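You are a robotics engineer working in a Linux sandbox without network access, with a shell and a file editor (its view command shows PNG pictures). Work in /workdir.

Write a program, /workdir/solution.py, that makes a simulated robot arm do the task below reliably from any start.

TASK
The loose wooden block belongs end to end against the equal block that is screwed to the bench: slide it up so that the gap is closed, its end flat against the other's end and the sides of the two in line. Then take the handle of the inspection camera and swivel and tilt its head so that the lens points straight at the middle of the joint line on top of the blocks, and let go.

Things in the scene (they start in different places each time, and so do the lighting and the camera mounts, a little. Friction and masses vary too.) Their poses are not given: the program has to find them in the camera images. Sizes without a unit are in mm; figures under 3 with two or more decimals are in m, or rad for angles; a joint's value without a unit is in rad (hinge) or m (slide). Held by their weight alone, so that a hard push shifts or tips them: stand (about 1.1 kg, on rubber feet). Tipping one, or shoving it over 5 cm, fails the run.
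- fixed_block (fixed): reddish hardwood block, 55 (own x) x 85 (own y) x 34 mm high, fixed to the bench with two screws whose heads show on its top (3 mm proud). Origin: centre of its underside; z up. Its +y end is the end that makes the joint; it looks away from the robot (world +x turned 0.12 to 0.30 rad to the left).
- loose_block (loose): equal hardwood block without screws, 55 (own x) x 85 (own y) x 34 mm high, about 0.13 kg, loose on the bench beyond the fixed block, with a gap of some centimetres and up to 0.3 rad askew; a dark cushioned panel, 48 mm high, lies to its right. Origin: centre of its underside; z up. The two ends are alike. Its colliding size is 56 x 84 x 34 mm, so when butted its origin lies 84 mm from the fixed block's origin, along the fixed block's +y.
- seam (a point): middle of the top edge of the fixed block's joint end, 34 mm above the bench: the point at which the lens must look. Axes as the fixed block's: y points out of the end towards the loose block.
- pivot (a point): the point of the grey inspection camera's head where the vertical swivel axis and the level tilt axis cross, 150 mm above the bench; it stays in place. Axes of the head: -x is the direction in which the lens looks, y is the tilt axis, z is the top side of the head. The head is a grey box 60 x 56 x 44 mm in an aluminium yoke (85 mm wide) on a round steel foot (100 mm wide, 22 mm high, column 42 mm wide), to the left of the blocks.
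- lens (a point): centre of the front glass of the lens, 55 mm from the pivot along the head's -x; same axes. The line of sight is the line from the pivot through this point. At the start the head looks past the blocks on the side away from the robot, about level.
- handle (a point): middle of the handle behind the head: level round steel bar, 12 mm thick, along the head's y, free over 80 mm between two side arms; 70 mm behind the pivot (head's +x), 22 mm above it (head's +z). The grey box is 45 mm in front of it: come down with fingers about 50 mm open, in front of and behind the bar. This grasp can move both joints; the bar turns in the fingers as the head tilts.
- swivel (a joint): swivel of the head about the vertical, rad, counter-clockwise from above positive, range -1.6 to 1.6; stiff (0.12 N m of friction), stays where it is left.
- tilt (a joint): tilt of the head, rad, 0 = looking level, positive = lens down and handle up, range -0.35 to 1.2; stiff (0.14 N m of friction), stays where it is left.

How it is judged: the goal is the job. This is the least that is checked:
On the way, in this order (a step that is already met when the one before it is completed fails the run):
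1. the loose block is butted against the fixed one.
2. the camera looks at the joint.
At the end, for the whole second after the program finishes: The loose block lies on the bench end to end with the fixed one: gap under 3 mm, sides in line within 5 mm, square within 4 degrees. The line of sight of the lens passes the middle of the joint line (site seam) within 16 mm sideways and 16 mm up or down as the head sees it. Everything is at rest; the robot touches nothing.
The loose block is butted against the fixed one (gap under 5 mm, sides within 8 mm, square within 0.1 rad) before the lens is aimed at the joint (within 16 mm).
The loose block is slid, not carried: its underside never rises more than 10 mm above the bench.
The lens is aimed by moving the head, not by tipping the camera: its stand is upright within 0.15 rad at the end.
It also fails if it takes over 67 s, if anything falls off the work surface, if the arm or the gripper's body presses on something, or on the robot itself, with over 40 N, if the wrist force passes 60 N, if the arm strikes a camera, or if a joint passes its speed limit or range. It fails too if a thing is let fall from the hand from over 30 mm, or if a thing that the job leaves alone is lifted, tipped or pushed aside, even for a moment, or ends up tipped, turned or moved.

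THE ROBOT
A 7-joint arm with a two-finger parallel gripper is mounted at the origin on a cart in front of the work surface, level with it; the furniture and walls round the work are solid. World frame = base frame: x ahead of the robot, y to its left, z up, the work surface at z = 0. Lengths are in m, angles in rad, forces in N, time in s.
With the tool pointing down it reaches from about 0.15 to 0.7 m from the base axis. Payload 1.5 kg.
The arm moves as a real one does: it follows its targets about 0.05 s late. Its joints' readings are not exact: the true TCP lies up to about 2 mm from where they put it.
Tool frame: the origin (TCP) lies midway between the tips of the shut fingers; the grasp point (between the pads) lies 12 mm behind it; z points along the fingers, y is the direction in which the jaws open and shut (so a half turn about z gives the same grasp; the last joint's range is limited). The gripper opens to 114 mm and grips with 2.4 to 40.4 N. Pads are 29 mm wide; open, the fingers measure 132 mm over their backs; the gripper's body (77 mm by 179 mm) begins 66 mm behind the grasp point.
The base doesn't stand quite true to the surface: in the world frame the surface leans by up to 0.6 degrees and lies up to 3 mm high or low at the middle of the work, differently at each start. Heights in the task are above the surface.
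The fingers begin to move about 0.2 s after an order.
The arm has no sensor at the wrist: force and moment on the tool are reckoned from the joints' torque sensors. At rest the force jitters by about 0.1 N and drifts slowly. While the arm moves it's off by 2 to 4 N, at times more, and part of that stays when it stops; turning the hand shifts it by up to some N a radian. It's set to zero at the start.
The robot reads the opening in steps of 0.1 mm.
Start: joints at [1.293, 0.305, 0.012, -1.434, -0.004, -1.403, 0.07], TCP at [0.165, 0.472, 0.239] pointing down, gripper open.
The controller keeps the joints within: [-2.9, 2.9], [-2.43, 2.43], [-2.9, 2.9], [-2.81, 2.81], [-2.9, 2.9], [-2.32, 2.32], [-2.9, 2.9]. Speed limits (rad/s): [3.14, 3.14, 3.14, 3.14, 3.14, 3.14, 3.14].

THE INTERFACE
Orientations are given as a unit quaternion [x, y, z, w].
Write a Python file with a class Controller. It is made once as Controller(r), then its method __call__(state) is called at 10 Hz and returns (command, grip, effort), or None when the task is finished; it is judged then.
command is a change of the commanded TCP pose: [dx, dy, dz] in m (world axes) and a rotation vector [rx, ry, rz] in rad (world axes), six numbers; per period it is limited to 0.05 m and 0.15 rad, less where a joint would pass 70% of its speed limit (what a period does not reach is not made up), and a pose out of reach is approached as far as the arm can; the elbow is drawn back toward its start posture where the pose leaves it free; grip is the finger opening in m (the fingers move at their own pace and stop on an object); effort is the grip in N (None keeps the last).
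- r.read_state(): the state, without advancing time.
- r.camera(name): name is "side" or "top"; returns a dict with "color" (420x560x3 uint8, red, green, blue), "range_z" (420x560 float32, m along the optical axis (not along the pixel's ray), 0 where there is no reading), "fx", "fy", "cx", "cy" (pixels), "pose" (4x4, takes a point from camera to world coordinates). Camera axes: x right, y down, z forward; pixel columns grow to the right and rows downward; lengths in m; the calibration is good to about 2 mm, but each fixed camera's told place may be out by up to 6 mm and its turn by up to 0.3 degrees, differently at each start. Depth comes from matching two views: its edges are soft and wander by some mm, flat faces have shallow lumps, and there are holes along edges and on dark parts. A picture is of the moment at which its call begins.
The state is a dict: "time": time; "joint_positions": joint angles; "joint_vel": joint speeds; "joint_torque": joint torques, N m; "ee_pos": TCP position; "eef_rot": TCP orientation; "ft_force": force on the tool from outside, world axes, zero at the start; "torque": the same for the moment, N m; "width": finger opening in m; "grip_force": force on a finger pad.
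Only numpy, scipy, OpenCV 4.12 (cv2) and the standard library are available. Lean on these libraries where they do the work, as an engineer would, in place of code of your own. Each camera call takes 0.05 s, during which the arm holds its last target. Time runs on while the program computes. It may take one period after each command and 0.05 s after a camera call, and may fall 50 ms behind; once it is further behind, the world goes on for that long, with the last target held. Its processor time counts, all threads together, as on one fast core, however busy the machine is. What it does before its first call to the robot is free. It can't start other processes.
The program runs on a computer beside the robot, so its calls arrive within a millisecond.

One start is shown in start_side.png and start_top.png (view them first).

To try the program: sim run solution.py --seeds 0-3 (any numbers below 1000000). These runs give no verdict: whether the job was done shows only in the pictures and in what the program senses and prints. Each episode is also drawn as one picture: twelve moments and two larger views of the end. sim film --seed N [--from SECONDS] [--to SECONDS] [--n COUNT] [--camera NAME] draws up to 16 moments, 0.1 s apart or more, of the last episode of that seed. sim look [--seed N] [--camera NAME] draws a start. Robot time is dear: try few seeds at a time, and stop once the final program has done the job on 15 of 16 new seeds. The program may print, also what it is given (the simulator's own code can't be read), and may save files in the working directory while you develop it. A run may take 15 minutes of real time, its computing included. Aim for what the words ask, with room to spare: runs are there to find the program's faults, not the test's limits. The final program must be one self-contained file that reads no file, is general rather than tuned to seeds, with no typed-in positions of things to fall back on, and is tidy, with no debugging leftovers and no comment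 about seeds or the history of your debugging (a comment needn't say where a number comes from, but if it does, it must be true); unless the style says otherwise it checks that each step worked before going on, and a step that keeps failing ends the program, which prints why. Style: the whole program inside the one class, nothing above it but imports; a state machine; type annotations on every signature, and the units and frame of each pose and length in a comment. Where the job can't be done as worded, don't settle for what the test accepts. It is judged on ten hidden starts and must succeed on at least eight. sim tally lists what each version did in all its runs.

View /workdir/start_side.png

View /workdir/start_top.png

```bash
cd /workdir; ls -la; sim --help; sim run --help; sim look --help; sim film --help; python3 -V; nproc
```

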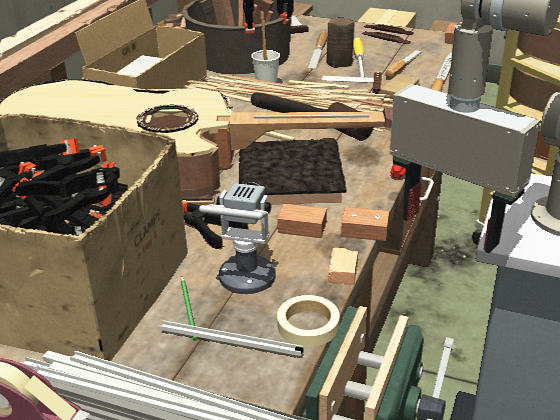

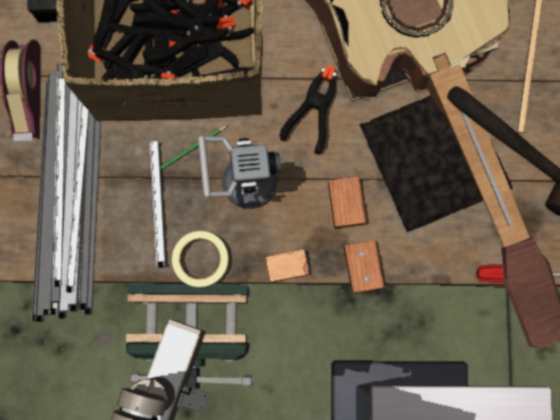

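```text
total 716
drwxr-xr-x  3 agent agent   4096 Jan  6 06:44 .
drwxr-xr-x 23 root  root    4096 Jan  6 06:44 ..
drwxr-xr-x  2 agent agent   4096 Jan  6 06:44 pics
-rw-r--r--  1 agent agent 434731 Jan  1  1970 start_side.png
-rw-r--r--  1 agent agent 282237 Jan  1  1970 start_top.png
usage: sim [-h] {run,look,film,tally} ...

positional arguments:
  {run,look,film,tally}

options:
  -h, --help            show this help message and exit
usage: sim run [-h] [--seeds SEEDS] [--film] program

positional arguments:
  program

options:
  -h, --help     show this help message and exit
  --seeds SEEDS
  --film
usage: sim look [-h] [--seed SEED] [--camera CAMERA]

options:
  -h, --help       show this help message and exit
  --seed SEED
  --camera CAMERA
usage: sim film [-h] [--seed SEED] [--from START] [--to STOP] [--n N]
                [--camera CAMERA]

options:
  -h, --help       show this help message and exit
  --seed SEED
  --from START
  --to STOP
  --n N
  --camera CAMERA
Python 3.13.15
4
```

```bash
cd /workdir; mkdir -p data; cat > probe.py <<'E'
import numpy as np, pickle, time, os
class Controller:
    def __init__(self, r):
        self.r=r
    def __call__(self, s):
        d={'s':s}
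        for n in ('side','top'):
            d[n]=self.r.camera(n)
        d['top2']=self.r.camera('top'); d['side2']=self.r.camera('side')
        k=len(os.listdir('/workdir/data'))
        pickle.dump(d,open('/workdir/data/p%d_%d.pkl'%(k,os.getpid()),'wb'))
        print(k,os.getpid(),s)
        for n in ('side','top'): print({a:b for a,b in d[n].items() if a not in('color','range_z')})
        return None
E
time sim run probe.py --seeds 0-5; ls data pics
```

```text
seed 0: ran (1.5 s)
  peaks (forces smoothed over 0.04 s; joint_speed as a share of its limit): {'wrist_N': 0.09, 'joint_speed': 0.0}
  printed:
    0 872 {'time': 0.0, 'joint_positions': array([ 1.29489941e+00,  3.04906561e-01,  1.45996780e-02, -1.43876579e+00,
            1.23857950e-03, -1.39998816e+00,  6.91792899e-02]), 'joint_vel': array([-0.00171131, -0.00092901, -0.0012706 ,  0.00015609,  0.00070772,
            0.00574852,  0.00013764]), 'joint_torque': array([-4.89900604e-02, -2.01028380e+01, -5.64495154e-01,  8.28411877e+00,
           -4.42271790e-01, -2.00615611e-02,  2.05863060e-02]), 'ee_pos': array([0.16083824, 0.47243328, 0.23646558]), 'eef_rot': array([ 0.81403774,  0.58080433, -0.00256759, -0.00151467]), 'ft_force': array([0., 0., 0.]), 'torque': array([-0.00402182, -0.00260146, -0.00604945]), 'grip_force': 0.0, 'width': 0.11424}
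    {'fx': 771.3775841705751, 'fy': 771.3775841705751, 'cx': 287.22433063167506, 'cy': 211.52714534214292, 'pose': array([[-0.93701874, -0.17793622,  0.30055712,  0.0449301 ],
           [-0.34900292,  0.5111886 , -0.78541911,  1.35456968],
           [-0.01388686, -0.84084774, -0.54109356,  0.84446385],
           [ 0.        ,  0.        ,  0.        ,  1.        ]])}
    {'fx': 801.3107476550806, 'fy': 801.3107476550806, 'cx': 285.58114752516406, 'cy': 200.55391055367434, 'pose': array([[ 0.00262771, -0.98922347,  0.14638999,  0.27254343],
           [-0.9999906 , -0.0020947 ,  0.00379507,  0.33214395],
           [-0.00344753, -0.14639858, -0.98921968,  1.42597656],
           [ 0.        ,  0.        ,  0.        ,  1.        ]])}
seed 1: ran (1.5 s)
  peaks (forces smoothed over 0.04 s; joint_speed as a share of its limit): {'wrist_N': 0.45, 'joint_speed': 0.01}
  printed:
    2 874 {'time': 0.0, 'joint_positions': array([ 1.29500375,  0.30490187,  0.01460307, -1.43873462,  0.00151359,
           -1.40121822,  0.06852112]), 'joint_vel': array([-0.00130533, -0.00097685,  0.00147361, -0.00030592,  0.01064675,
            0.00525759,  0.01169944]), 'joint_torque': array([ -0.16541435, -19.86419395,  -0.65564122,   8.32299462,
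            -0.36739025,  -0.2372808 ,   0.02428518]), 'ee_pos': array([0.16060477, 0.47210361, 0.23647135]), 'eef_rot': array([ 0.81382697,  0.5810976 , -0.00311466, -0.00124089]), 'ft_force': array([0., 0., 0.]), 'torque': array([ 0.00596966, -0.0136583 ,  0.00404095]), 'grip_force': 0.0, 'width': 0.11424}
    {'fx': 771.3775841705751, 'fy': 771.3775841705751, 'cx': 287.22433063167506, 'cy': 211.52714534214292, 'pose': array([[-0.94310283, -0.18547978,  0.2759607 ,  0.06949541],
           [-0.33249677,  0.52179256, -0.78560704,  1.36471712],
           [ 0.00171998, -0.83266426, -0.55377547,  0.86167289],
           [ 0.        ,  0.        ,  0.        ,  1.        ]])}
    {'fx': 801.3107476550806, 'fy': 801.3107476550806, 'cx': 285.58114752516406, 'cy': 200.55391055367434, 'pose': array([[-0.01913903, -0.99330056,  0.11396353,  0.28382533],
           [-0.9998042 ,  0.01844103, -0.00717595,  0.33016732],
           [ 0.00502627, -0.11407856, -0.99345902,  1.42003568],
           [ 0.        ,  0.        ,  0.        ,  1.        ]])}
seed 2: ran (1.5 s)
  peaks (forces smoothed over 0.04 s; joint_speed as a share of its limit): {'wrist_N': 0.11, 'joint_speed': 0.0}
  printed:
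    1 877 {'time': 0.0, 'joint_positions': array([ 1.29071674e+00,  3.04904872e-01,  1.45802424e-02, -1.43877019e+00,
            1.41829964e-03, -1.39994607e+00,  6.90988803e-02]), 'joint_vel': array([ 0.00067792, -0.00010593,  0.00081746, -0.00209402,  0.00085974,
           -0.00365883, -0.00202091]), 'joint_torque': array([-1.02905069e-01, -2.01295755e+01, -6.74444791e-01,  8.28244764e+00,
           -4.71653051e-01, -2.19758190e-02,  9.45398713e-04]), 'ee_pos': array([0.16276932, 0.47177757, 0.23645945]), 'eef_rot': array([ 0.81524145,  0.57911315, -0.00260346, -0.00159879]), 'ft_force': array([0., 0., 0.]), 'torque': array([ 0.00150344,  0.00784353, -0.00427188]), 'grip_force': 0.0, 'width': 0.11424}
    {'fx': 771.3775841705751, 'fy': 771.3775841705751, 'cx': 287.22433063167506, 'cy': 211.52714534214292, 'pose': array([[-0.93552401, -0.17509089,  0.30681918,  0.06593829],
           [-0.35228925,  0.52685007, -0.77351231,  1.35324618],
           [-0.02621275, -0.83172843, -0.55456352,  0.8601382 ],
           [ 0.        ,  0.        ,  0.        ,  1.        ]])}
    {'fx': 801.3107476550806, 'fy': 801.3107476550806, 'cx': 285.58114752516406, 'cy': 200.55391055367434, 'pose': array([[-0.02916251, -0.98909923,  0.14433388,  0.25579837],
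           [-0.99947701,  0.03087258,  0.009622  ,  0.31182513],
           [-0.01397307, -0.1439778 , -0.98948226,  1.44659794],
           [ 0.        ,  0.        ,  0.        ,  1.        ]])}
seed 3: ran (1.5 s)
  peaks (forces smoothed over 0.04 s; joint_speed as a share of its limit): {'wrist_N': 0.43, 'joint_speed': 0.01}
  printed:
    3 879 {'time': 0.0, 'joint_positions': array([ 1.29155501e+00,  3.04893565e-01,  1.45676480e-02, -1.43876897e+00,
            1.26391052e-03, -1.40209907e+00,  6.94415724e-02]), 'joint_vel': array([-0.01091665,  0.00027442, -0.00077946, -0.00180188, -0.00525017,
           -0.00854159, -0.00090576]), 'joint_torque': array([  0.17768771, -20.07116949,  -0.46359995,   8.2571547 ,
            -0.4320815 ,  -0.23921493,   0.02503143]), 'ee_pos': array([0.16224588, 0.4712361 , 0.23647296]), 'eef_rot': array([ 0.81509084,  0.57932266, -0.0033821 , -0.00085792]), 'ft_force': array([0., 0., 0.]), 'torque': array([-0.00397307, -0.00552328, -0.00844606]), 'grip_force': 0.0, 'width': 0.11424}
    {'fx': 771.3775841705751, 'fy': 771.3775841705751, 'cx': 287.22433063167506, 'cy': 211.52714534214292, 'pose': array([[-0.92138177, -0.22509997,  0.31683693,  0.03597271],
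           [-0.38840753,  0.50398602, -0.77145167,  1.35429232],
           [ 0.01397236, -0.83386336, -0.55179405,  0.84744604],
           [ 0.        ,  0.        ,  0.        ,  1.        ]])}
    {'fx': 801.3107476550806, 'fy': 801.3107476550806, 'cx': 285.58114752516406, 'cy': 200.55391055367434, 'pose': array([[-0.01235851, -0.99016637,  0.13934785,  0.25929574],
           [-0.99989714,  0.01325198,  0.00548571,  0.31729231],
           [-0.0072784 , -0.13926573, -0.9902283 ,  1.43825863],
           [ 0.        ,  0.        ,  0.        ,  1.        ]])}
seed 4: ran (1.5 s)
  peaks (forces smoothed over 0.04 s; joint_speed as a share of its limit): {'wrist_N': 0.2, 'joint_speed': 0.01}
  printed:
    4 909 {'time': 0.0, 'joint_positions': array([ 1.29492105e+00,  3.04910931e-01,  1.45230615e-02, -1.43873621e+00,
            1.16295915e-03, -1.40120586e+00,  6.80479948e-02]), 'joint_vel': array([ 0.00453865, -0.0019152 ,  0.0081743 , -0.00113715, -0.00343937,
           -0.0006785 ,  0.00383484]), 'joint_torque': array([-1.87238379e-01, -1.99313346e+01, -6.59802468e-01,  8.30037672e+00,
           -4.07990103e-01, -2.17943459e-01, -8.98818526e-03]), 'ee_pos': array([0.16078598, 0.47205098, 0.23647962]), 'eef_rot': array([ 0.81371879,  0.58124998, -0.00299635, -0.00109972]), 'ft_force': array([0., 0., 0.]), 'torque': array([ 0.01568785, -0.01126767,  0.01684695]), 'grip_force': 0.0, 'width': 0.11424}
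    {'fx': 771.3775841705751, 'fy': 771.3775841705751, 'cx': 287.22433063167506, 'cy': 211.52714534214292, 'pose': array([[-0.92582296, -0.22582788,  0.30307362,  0.05645146],
           [-0.37686131,  0.49054375, -0.78571139,  1.36703684],
           [ 0.02876466, -0.84164636, -0.53926246,  0.86321808],
           [ 0.        ,  0.        ,  0.        ,  1.        ]])}
    {'fx': 801.3107476550806, 'fy': 801.3107476550806, 'cx': 285.58114752516406, 'cy': 200.55391055367434, 'pose': array([[-0.03264553, -0.98924346,  0.14258907,  0.28258597],
           [-0.99944823,  0.03143685, -0.01072191,  0.33009649],
           [ 0.00612403, -0.14286042, -0.9897239 ,  1.41931364],
           [ 0.        ,  0.        ,  0.        ,  1.        ]])}
seed 5: ran (1.5 s)
  peaks (forces smoothed over 0.04 s; joint_speed as a share of its limit): {'wrist_N': 0.05, 'joint_speed': 0.0}
  printed:
    5 912 {'time': 0.0, 'joint_positions': array([ 1.29475731e+00,  3.04907206e-01,  1.46192057e-02, -1.43877877e+00,
            1.24165367e-03, -1.39992232e+00,  6.91641579e-02]), 'joint_vel': array([-0.00098113, -0.00158447,  0.0004156 ,  0.00033973,  0.00177802,
            0.00330431, -0.00209818]), 'joint_torque': array([ -0.03679827, -20.19119028,  -0.57636664,   8.25253251,
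            -0.44194879,  -0.02985983,   0.02968988]), 'ee_pos': array([0.16090027, 0.47243015, 0.23645988]), 'eef_rot': array([ 0.81406941,  0.58075996, -0.00255013, -0.0015349 ]), 'ft_force': array([0., 0., 0.]), 'torque': array([-0.0013258 ,  0.00354876,  0.00568869]), 'grip_force': 0.0, 'width': 0.11424}
    {'fx': 771.3775841705751, 'fy': 771.3775841705751, 'cx': 287.22433063167506, 'cy': 211.52714534214292, 'pose': array([[-0.94228005, -0.17186306,  0.2873524 ,  0.07348009],
           [-0.33413152,  0.53789943, -0.77396403,  1.34675692],
           [-0.02155087, -0.82530436, -0.56427677,  0.85307341],
           [ 0.        ,  0.        ,  0.        ,  1.        ]])}
    {'fx': 801.3107476550806, 'fy': 801.3107476550806, 'cx': 285.58114752516406, 'cy': 200.55391055367434, 'pose': array([[-0.01971725, -0.9878999 ,  0.15383438,  0.24895152],
           [-0.99977795,  0.02062615,  0.00431439,  0.31536536],
           [-0.0074352 , -0.15371515, -0.98808723,  1.44448159],
           [ 0.        ,  0.        ,  0.        ,  1.        ]])}
6 run
data:
p0_872.pkl
p1_877.pkl
p2_874.pkl
p3_879.pkl
p4_909.pkl
p5_912.pkl

pics:

real	0m38.223s
user	0m0.073s
sys	0m0.032s
```

```bash
cd /workdir; cat > viz.py <<'E'
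import pickle,glob,numpy as np,cv2
def cloud(c):
    z=c['range_z']; v,u=np.mgrid[:420,:560]
    p=np.stack([(u-c['cx'])/c['fx']*z,(v-c['cy'])/c['fy']*z,z],-1)
    return p@c['pose'][:3,:3].T+c['pose'][:3,3]
if __name__=='__main__':
  for cam,(x0,x1,y0,y1) in (('top',(170,430,90,320)),('side',(160,420,130,330))):
    A=[];B=[]
    for f in sorted(glob.glob('data/p*.pkl')):
        d=pickle.load(open(f,'rb')); c=d[cam]; P=cloud(c)
        h=cv2.applyColorMap(np.clip((P[...,2]+.02)/.22*255,0,255).astype(np.uint8),cv2.COLORMAP_TURBO); h[c['range_z']==0]=0
        A.append(cv2.resize(c['color'][y0:y1,x0:x1,::-1],None,fx=2.5,fy=2.5,interpolation=cv2.INTER_CUBIC))
        B.append(cv2.resize(h[y0:y1,x0:x1],None,fx=2.5,fy=2.5,interpolation=cv2.INTER_NEAREST))
    cv2.imwrite(f'{cam}_c.png',np.vstack([np.hstack(A[:3]),np.hstack(A[3:6])]))
    cv2.imwrite(f'{cam}_h.png',np.vstack([np.hstack(B[:3]),np.hstack(B[3:6])]))
E
python3 viz.py; python3 -c "import matplotlib"
```

View /workdir/top_c.png

View /workdir/top_h.png

View /workdir/side_c.png

View /workdir/side_h.png

```text
Traceback (most recent call last):
  File "<string>", line 1, in <module>
    import matplotlib
ModuleNotFoundError: No module named 'matplotlib'
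```

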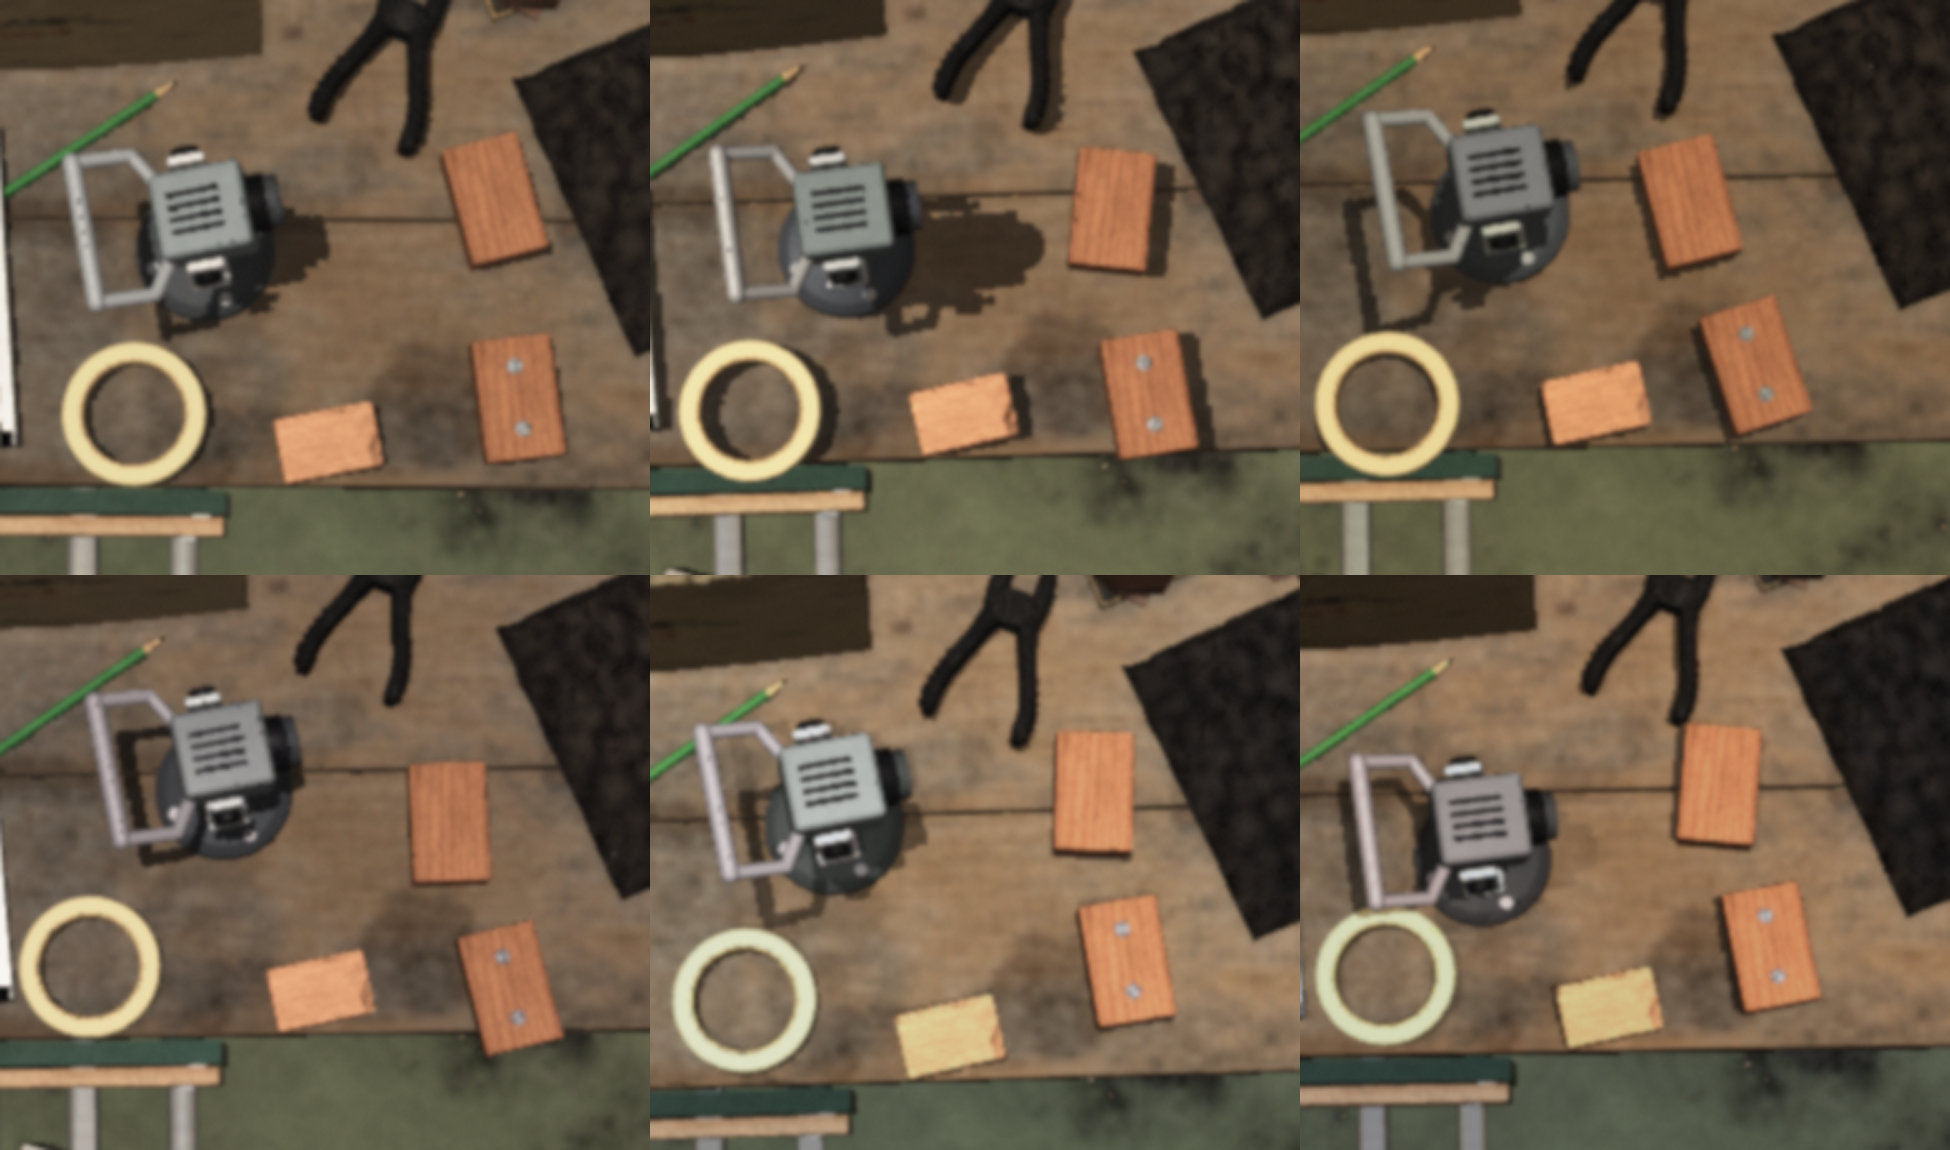

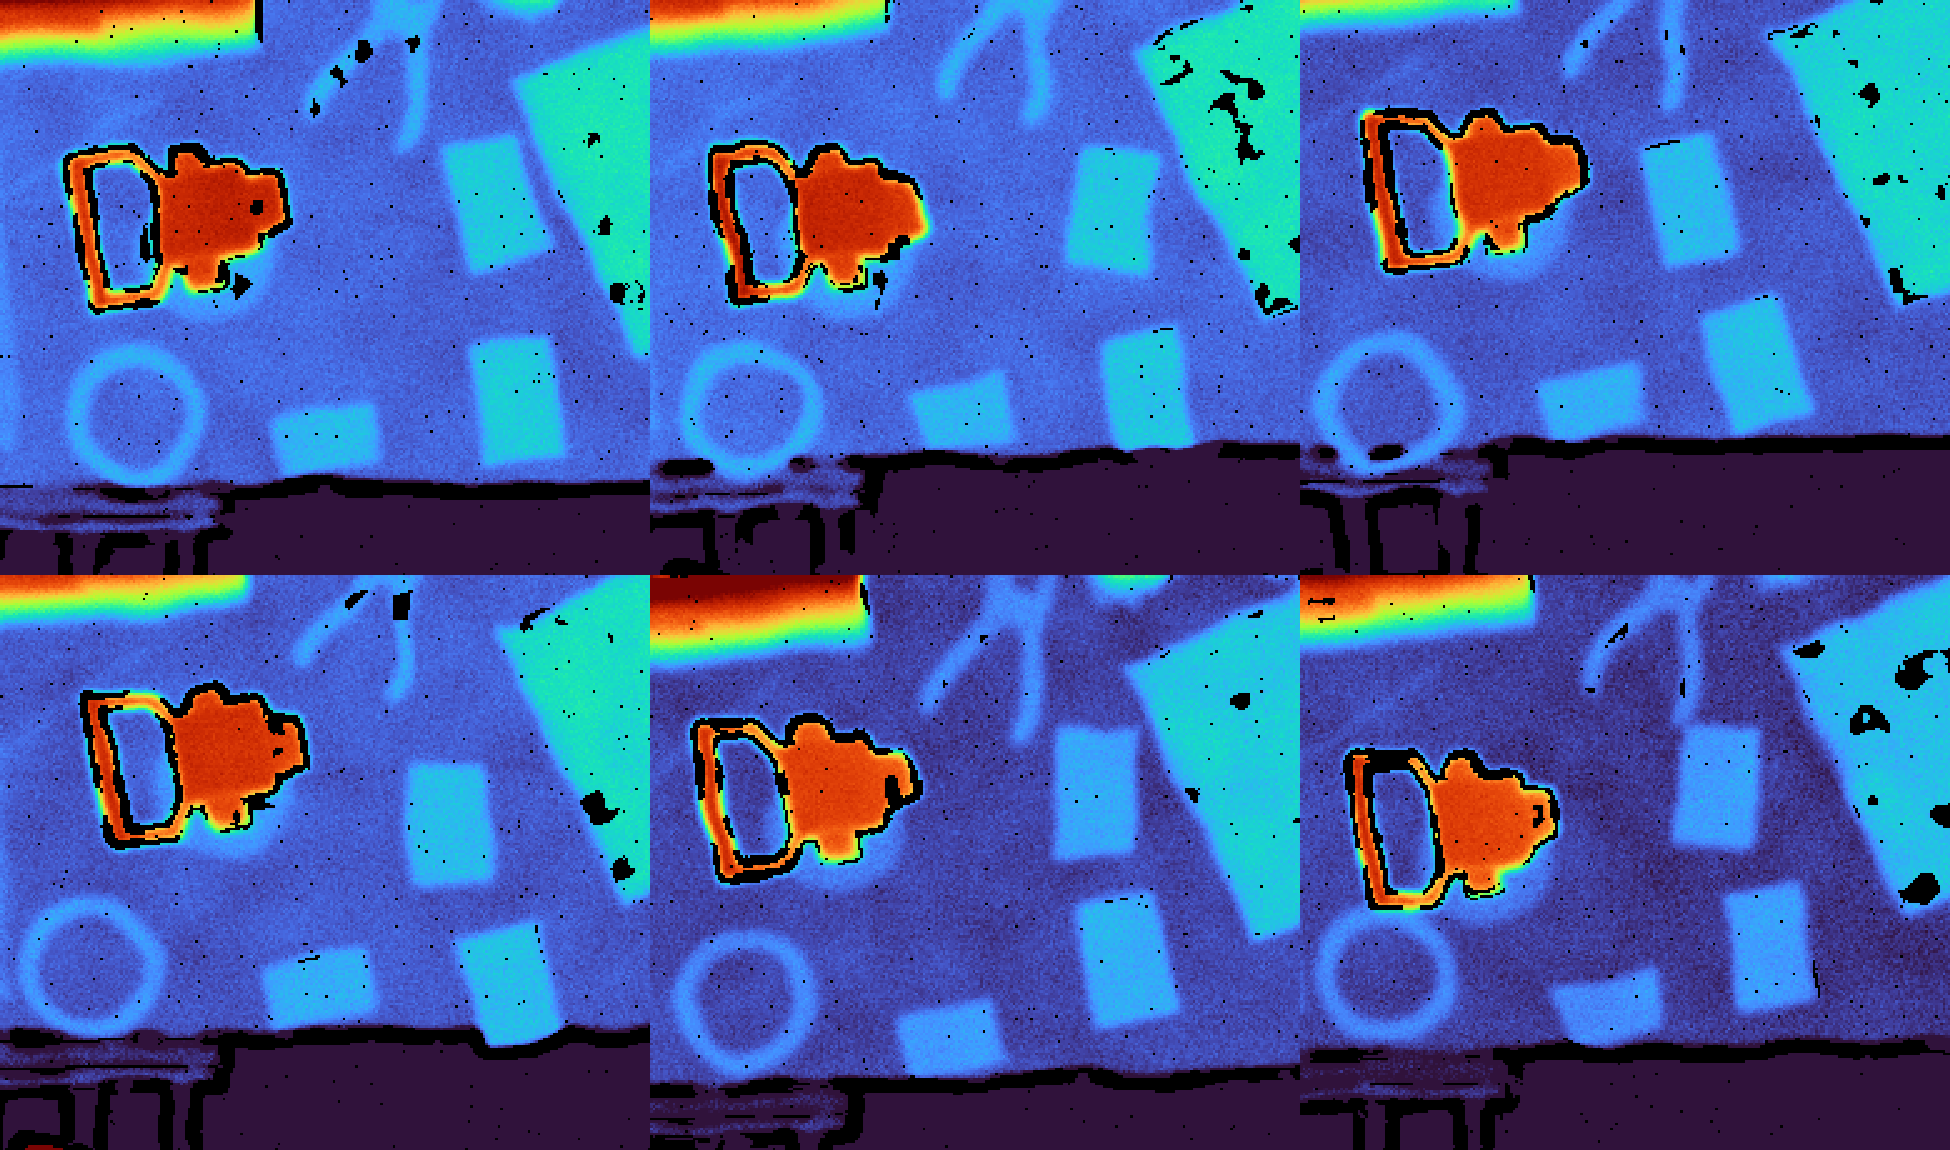

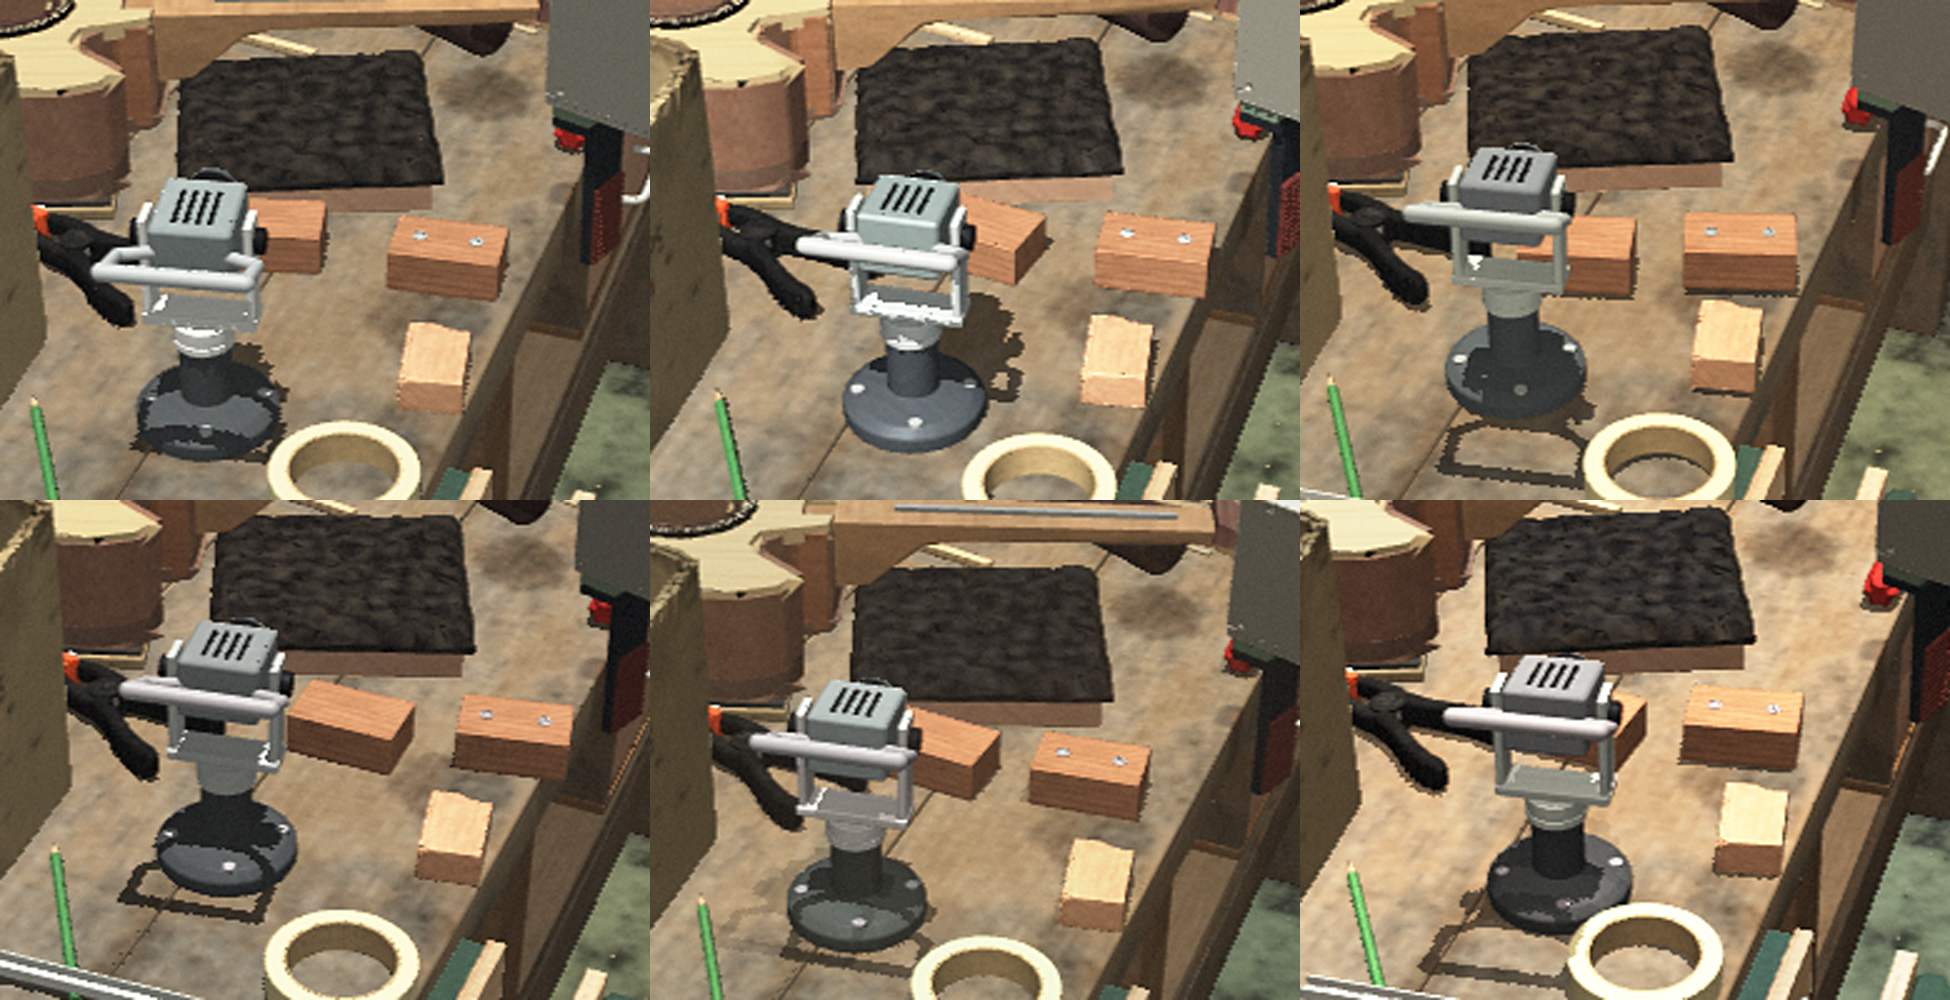

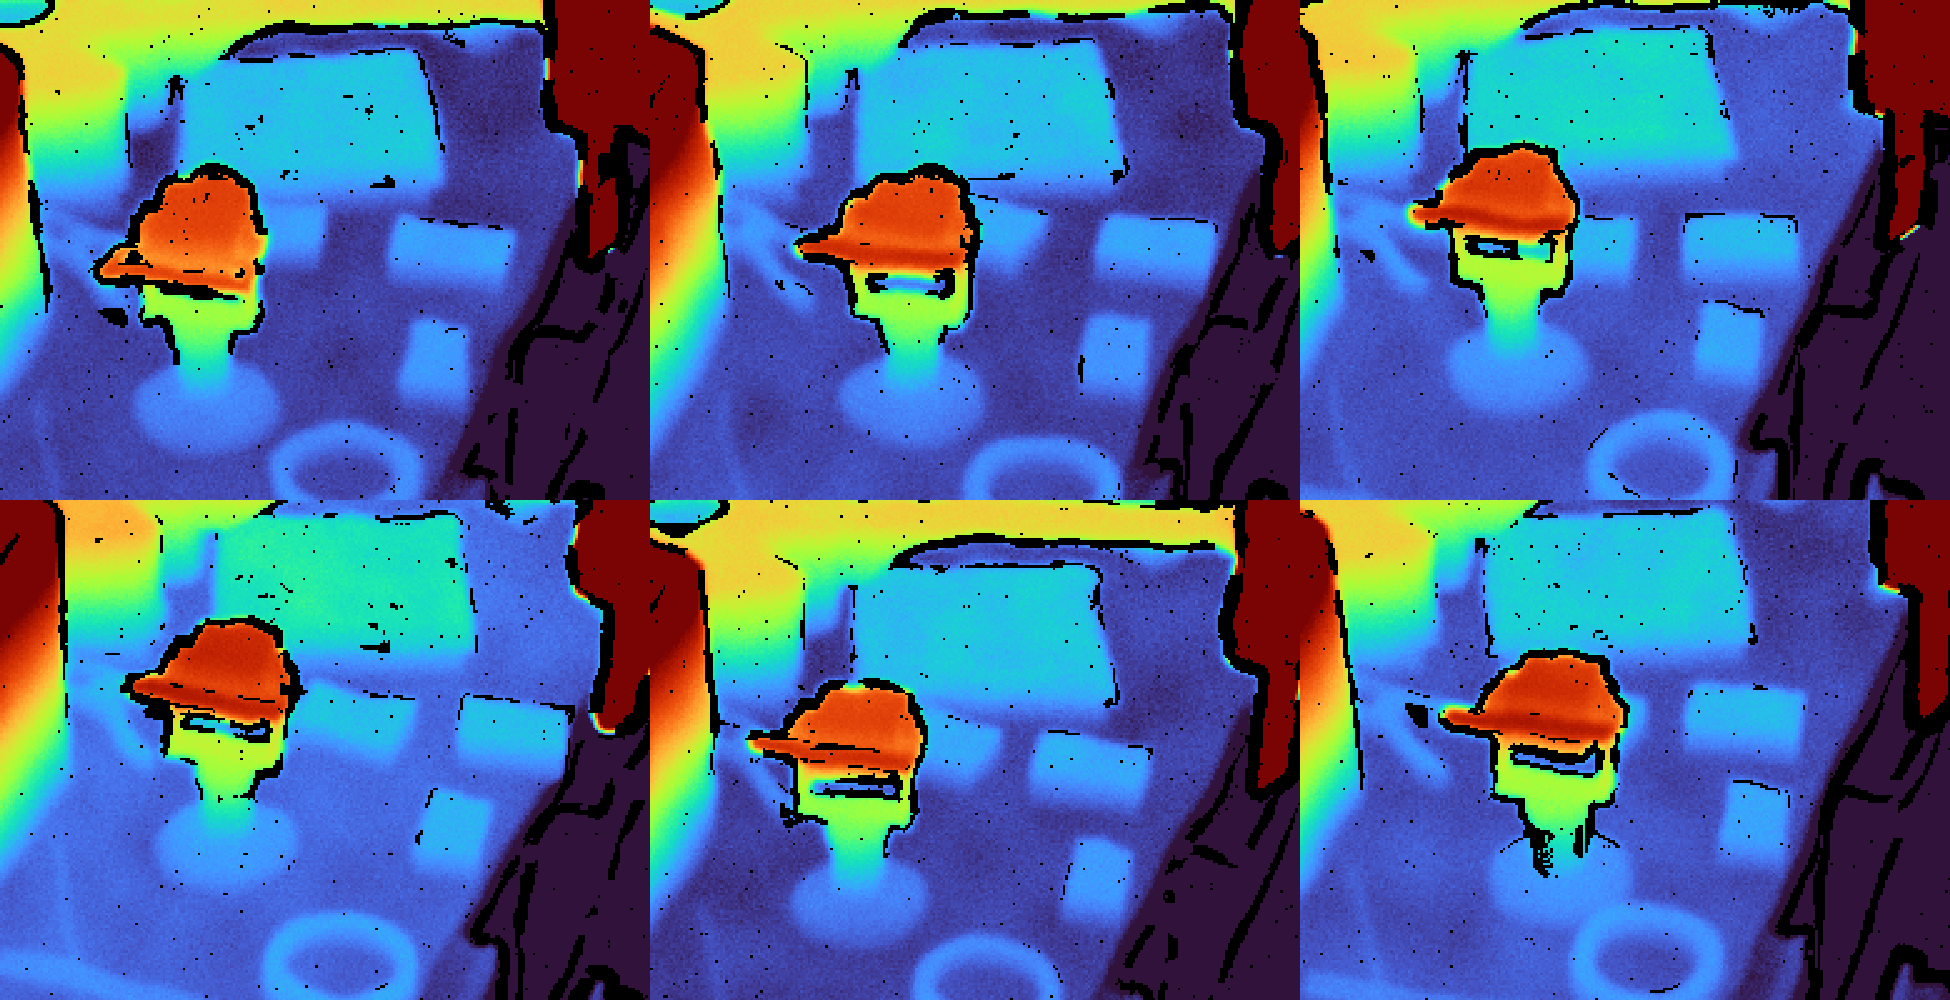

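```bash
cd /workdir; cat > lay.py <<'E'
import pickle,glob,numpy as np,cv2
from viz import cloud
from scipy import ndimage as ni
for f in sorted(glob.glob('data/p*.pkl')):
    d=pickle.load(open(f,'rb'))
    for cam in('top','side'):
        c=d[cam];P=cloud(c);ok=c['range_z']>0
        m=ok&(abs(P[...,2])<.02)&(P[...,0]>.33)&(P[...,0]<.7)&(P[...,1]>-.1)&(P[...,1]<.55)
        Q=P[m];A=np.c_[Q[:,0]-.45,Q[:,1]-.25,np.ones(len(Q))];w=np.ones(len(Q),bool)
        for t in(.01,.006,.004,.004):
            k=np.linalg.lstsq(A[w],Q[w,2],rcond=None)[0];w=abs(A@k-Q[:,2])<t
        print(f,cam,k.round(4),(A@k-Q[:,2])[w].std().round(4),'frame diff',np.std((c['range_z']-d[cam+'2']['range_z'])[m&(d[cam+'2']['range_z']>0)]).round(4))
        if cam=='top':
            H=P[...,2]-k[0]*(P[...,0]-.45)-k[1]*(P[...,1]-.25)-k[2]
            for lo,hi in((.026,.041),(.14,.2)):
                L,n=ni.label(ni.binary_opening(ok&(H>lo)&(H<hi),iterations=2))
                for i in range(1,n+1):
                    q=P[L==i]
                    if 500<len(q)<3000:
                        r=cv2.minAreaRect(q[:,:2].astype('f4')*1000);print('   ',np.round(r[0]),np.round(r[1]),round(r[2]),np.median(H[L==i]).round(4))
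            Ht=H;Pt=P;okt=ok
d=pickle.load(open(f,'rb'))
img=np.zeros((800,1000),np.float32)-1
for cam in('top','side'):
    P=cloud(d[cam])[d[cam]['range_z']>0];i=((.85-P[:,0])*500).astype(int);j=((.8-P[:,1])*500).astype(int)
    m=(i>=0)&(i<400)&(j>=0)&(j<500);np.maximum.at(img,(i[m],j[m]),P[m,2])
img=img[:400,:500]
h=cv2.resize(cv2.applyColorMap(np.clip(img/.3*255,0,255).astype('u1'),cv2.COLORMAP_TURBO),None,fx=2,fy=2,interpolation=0)
for t in range(50,1000,100): cv2.line(h,(0,t),(1000,t),(255,255,255));cv2.line(h,(t+50,0),(t+50,800),(255,255,255));cv2.putText(h,'%.1f'%(.85-t/1000),(0,t),0,.5,(255,255,255));cv2.putText(h,'%.1f'%(.75-t/1000),(t+50,790),0,.5,(255,255,255))
cv2.imwrite('map.png',h)
E
python3 lay.py
cat > probe2.py <<'E'
import numpy as np, pickle
from scipy.spatial.transform import Rotation as R
def rot(yaw): # jaw axis at yaw
    y=np.array([np.cos(yaw),np.sin(yaw),0]);z=np.array([0,0,-1.]);return R.from_matrix(np.c_[np.cross(y,z),y,z])
class Controller:
    def __init__(self, r):
        self.r=r; self.g=self.run()
    def __call__(self,s):
        self.s=s
        return next(self.g,None)
    def run(self):
        p=self.s['ee_pos'].copy();q=R.from_quat(self.s['eef_rot']);out=[]
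        print(q.as_matrix())
        for P,yaw,w in(((.30,.2,.26),-.34,.1),((.42,.18,.22),.2,.1),((.42,.18,.22),-1.37,.0),((.44,.40,.24),-1.37,.05),((.2,.40,.26),-.8,.05)):
            P=np.array(P);Q=rot(yaw);n=16;dp=P-p;dr=(Q*q.inv()).as_rotvec()
            s=np.linspace(0,1,n+1);s=3*s*s-2*s**3
            for k in np.diff(s): yield np.r_[dp*k,dr*k],w,10
            for k in range(6):
                yield np.zeros(6),w,10
                print(k,((self.s['ee_pos']-P)*1000).round(2),(R.from_quat(self.s['eef_rot'])*Q.inv()).as_rotvec().round(4),self.s['ft_force'].round(2),self.s['width'])
            p=P;q=Q;print(self.s['joint_positions'].round(2))
            out.append({'s':self.s,'top':self.r.camera('top'),'side':self.r.camera('side')})
        pickle.dump(out,open('/workdir/data/g.pkl','wb'))
E
sim run probe2.py --seeds 0
python3 -c "
import pickle,numpy as np,cv2
o=pickle.load(open('data/g.pkl','rb'))
cv2.imwrite('g.png',np.vstack([np.hstack([d[c]['color'][...,::-1] for d in o[:4]]) for c in('top','side')]))"
```

View /workdir/map.png

View /workdir/g.png

```text
data/p0_872.pkl top [0.0013 0.008  0.0058] 0.0021 frame diff 0.0051
    [830.  71.] [36. 73.] 6 0.0322
    [533. 194.] [88. 53.] 16 0.0345
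    [393. 178.] [83. 54.] 6 0.035
    [723. 662.] [151.  10.] 7 0.1718
    [677. 508.] [ 50. 124.] 10 0.1592
    [634. 511.] [ 22. 300.] 3 0.1679
    [616.   4.] [91. 42.] 49 0.1631
    [496. 387.] [82. 81.] 74 0.1701
data/p0_872.pkl side [-0.0051  0.01   -0.0058] 0.002 frame diff 0.0054
data/p1_877.pkl top [0.0034 0.0088 0.0065] 0.0021 frame diff 0.005
    [507. 201.] [57. 85.] 80 0.0333
    [376. 183.] [82. 52.] 5 0.0327
    [724. 664.] [144.   9.] 7 0.171
    [678. 511.] [ 53. 139.] 11 0.161
    [621.   2.] [97. 41.] 59 0.1622
    [634. 511.] [ 25. 308.] 5 0.1685
    [487. 383.] [81. 75.] 50 0.1676
data/p1_877.pkl side [ 0.0076  0.012  -0.0056] 0.002 frame diff 0.0058
data/p2_874.pkl top [-0.0081  0.0025  0.001 ] 0.0021 frame diff 0.0051
    [497. 249.] [86. 50.] 12 0.0333
    [381. 206.] [84. 55.] 17 0.0337
    [704. 670.] [129.  10.] 10 0.1715
    [672. 514.] [ 55. 139.] 13 0.1609
    [611.  13.] [97. 41.] 45 0.1664
    [627. 522.] [ 29. 307.] 3 0.1678
    [499. 375.] [74. 85.] 42 0.1694
data/p2_874.pkl side [-0.0026 -0.0022  0.0004] 0.002 frame diff 0.0055
data/p3_879.pkl top [ 0.0089 -0.0012  0.0024] 0.0021 frame diff 0.0051
    [477. 212.] [57. 81.] 88 0.0327
    [361. 171.] [77. 56.] 14 0.0341
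    [713. 656.] [140.  12.] 6 0.1722
    [683. 482.] [ 43. 101.] 33 0.164
    [612.  -5.] [103.  44.] 44 0.1635
    [628. 508.] [ 25. 307.] 4 0.1678
    [511. 366.] [77. 84.] 40 0.1686
data/p3_879.pkl side [ 0.0131 -0.007   0.0068] 0.002 frame diff 0.0056
data/p4_909.pkl top [-0.006   0.0002 -0.0037] 0.0021 frame diff 0.0052
    [524. 203.] [52. 88.] 90 0.0324
    [405. 189.] [84. 57.] 11 0.0337
    [728. 667.] [172.  10.] 6 0.1708
    [773. 419.] [88. 66.] 30 0.1749
    [675. 511.] [ 46. 131.] 15 0.1594
    [611.  -4.] [108.  41.] 60 0.161
    [626. 518.] [ 21. 306.] 2 0.1679
    [514. 384.] [81. 80.] 51 0.1682
data/p4_909.pkl side [-0.0071  0.0022 -0.0053] 0.002 frame diff 0.0057
data/p5_912.pkl top [ 0.001   0.0119 -0.0076] 0.0021 frame diff 0.0052
    [517. 227.] [54. 83.] 83 0.0324
    [400. 195.] [82. 51.] 4 0.0328
    [726. 662.] [159.  12.] 8 0.1719
    [678. 501.] [ 53. 139.] 19 0.1599
    [631. 509.] [ 28. 300.] 4 0.1682
    [611.  -4.] [96. 38.] 50 0.1617
    [473. 393.] [80. 76.] 55 0.1692
data/p5_912.pkl side [ 0.0023  0.0125 -0.0015] 0.0021 frame diff 0.0055
seed 0: ran (12.8 s)
  peaks (forces smoothed over 0.04 s; joint_speed as a share of its limit): {'wrist_N': 1.31, 'joint_speed': 0.48}
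  printed:
    [[ 3.25319474e-01  9.45585512e-01 -5.93968844e-03]
     [ 9.45601068e-01 -3.25328070e-01 -5.16546849e-04]
     [-2.42078660e-03 -5.44853298e-03 -9.99982226e-01]]
    0 [ 4.32 -3.28  2.39] [ 0.     -0.0043 -0.0102] [-0.86  0.7  -1.14] 0.09996
    1 [ 3.53 -0.95  2.15] [ 0.0003 -0.0044 -0.0042] [ 0.21 -0.42 -1.  ] 0.09996
    2 [2.53 1.91 2.02] [ 0.001  -0.0056  0.0039] [ 0.18 -0.26 -1.05] 0.09996
    3 [3.46 1.73 2.03] [ 0.0018 -0.0075  0.0013] [-0.26  1.33 -1.99] 0.09996
    4 [4.04 0.79 2.03] [ 0.0018 -0.0076 -0.0019] [-1.2   0.76 -2.14] 0.09996
    5 [4.06 0.35 2.03] [ 0.0015 -0.007  -0.0031] [-0.93  1.63 -1.95] 0.09996
    [ 0.89  0.01 -0.21 -1.72 -0.   -1.4  -0.55]
    0 [ 3.64 -1.48  1.92] [ 0.0043 -0.0044 -0.0064] [-3.76  1.38 -0.08] 0.09996
    1 [ 3.56 -0.43  1.91] [ 0.0042 -0.0044 -0.0031] [-3.08  0.92 -0.74] 0.09996
    2 [3.36 0.66 1.81] [ 0.0037 -0.0044 -0.0012] [-2.79  1.12 -0.55] 0.09996
    3 [3.28 1.52 1.67] [ 0.0039 -0.0041  0.0001] [-1.62  0.25 -2.17] 0.09996
    4 [3.82 0.78 1.61] [ 0.003  -0.0042 -0.0016] [-3.67 -0.32 -2.46] 0.09996
    5 [4.19 0.52 1.51] [ 0.0029 -0.0041 -0.0026] [-2.83 -0.39 -0.97] 0.09996
    [ 0.57  0.24 -0.13 -1.57  0.03 -1.33 -1.32]
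    0 [ 3.31 -0.96  2.68] [-0.0041 -0.0034 -0.0099] [ 2.57 -1.78 -1.26] 0.00051
    1 [ 3.6  -0.43  2.4 ] [-0.0047 -0.0032 -0.0077] [ 3.01 -2.2  -0.44] 0.00051
    2 [ 4.02 -0.12  2.14] [-0.0052 -0.0031 -0.0063] [ 1.89 -2.31  0.04] 0.00051
    3 [4.63 0.21 1.88] [-0.0053 -0.0035 -0.0054] [ 2.05 -2.18 -0.14] 0.00051
    4 [5.1  0.45 1.69] [-0.0055 -0.0037 -0.0049] [ 2.39 -0.82 -0.76] 0.00051
    5 [5.65 0.61 1.77] [-0.0044 -0.0059 -0.0047] [ 0.97 -1.23 -0.97] 0.00051
    [ 0.64  0.26 -0.2  -1.55  0.05 -1.33  0.23]
    0 [2.65 1.42 2.14] [-0.0039 -0.0041 -0.0011] [ 2.67 -2.71 -1.38] 0.04998
    1 [2.89 0.87 2.08] [-0.0049 -0.0036 -0.0019] [ 1.61 -2.22 -0.45] 0.04998
    2 [3.47 0.55 2.02] [-0.0047 -0.0038 -0.0029] [ 2.48 -2.06 -1.01] 0.04998
    3 [3.91 0.33 1.97] [-0.0046 -0.0039 -0.0036] [ 2.01 -1.85 -0.93] 0.04998
    4 [4.24 0.21 1.91] [-0.0045 -0.0039 -0.0042] [ 1.53 -2.57 -0.11] 0.04998
    5 [4.4  0.13 1.87] [-0.0046 -0.0038 -0.0044] [ 0.99 -2.91 -0.74] 0.04998
    [ 0.78  0.54  0.03 -1.08 -0.02 -1.53  0.61]
    0 [2.85 0.23 2.09] [-0.002  -0.0053 -0.0015] [ 0.88  0.43 -0.72] 0.04998
    1 [3.96 0.34 2.14] [ 0.0005 -0.007  -0.0035] [ 1.61  0.11 -2.11] 0.04998
    2 [4.24 0.28 2.17] [ 0.0016 -0.0074 -0.0043] [ 0.83 -0.78 -1.67] 0.04998
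    3 [ 3.93 -0.58  2.18] [-0.0002 -0.0067 -0.0045] [ 0.35 -0.35 -1.95] 0.04998
    4 [ 3.7  -1.06  2.2 ] [-0.001  -0.0064 -0.0045] [-0.55 -0.47 -1.64] 0.04998
    5 [ 3.51 -1.42  2.17] [-0.0019 -0.006  -0.0044] [-0.26 -0.19 -1.26] 0.04998
    [ 1.1   0.17  0.09 -1.55 -0.02 -1.43  0.43]
seed 0 drawn, picture: /workdir/pics/film_7_0.png
1 run
```

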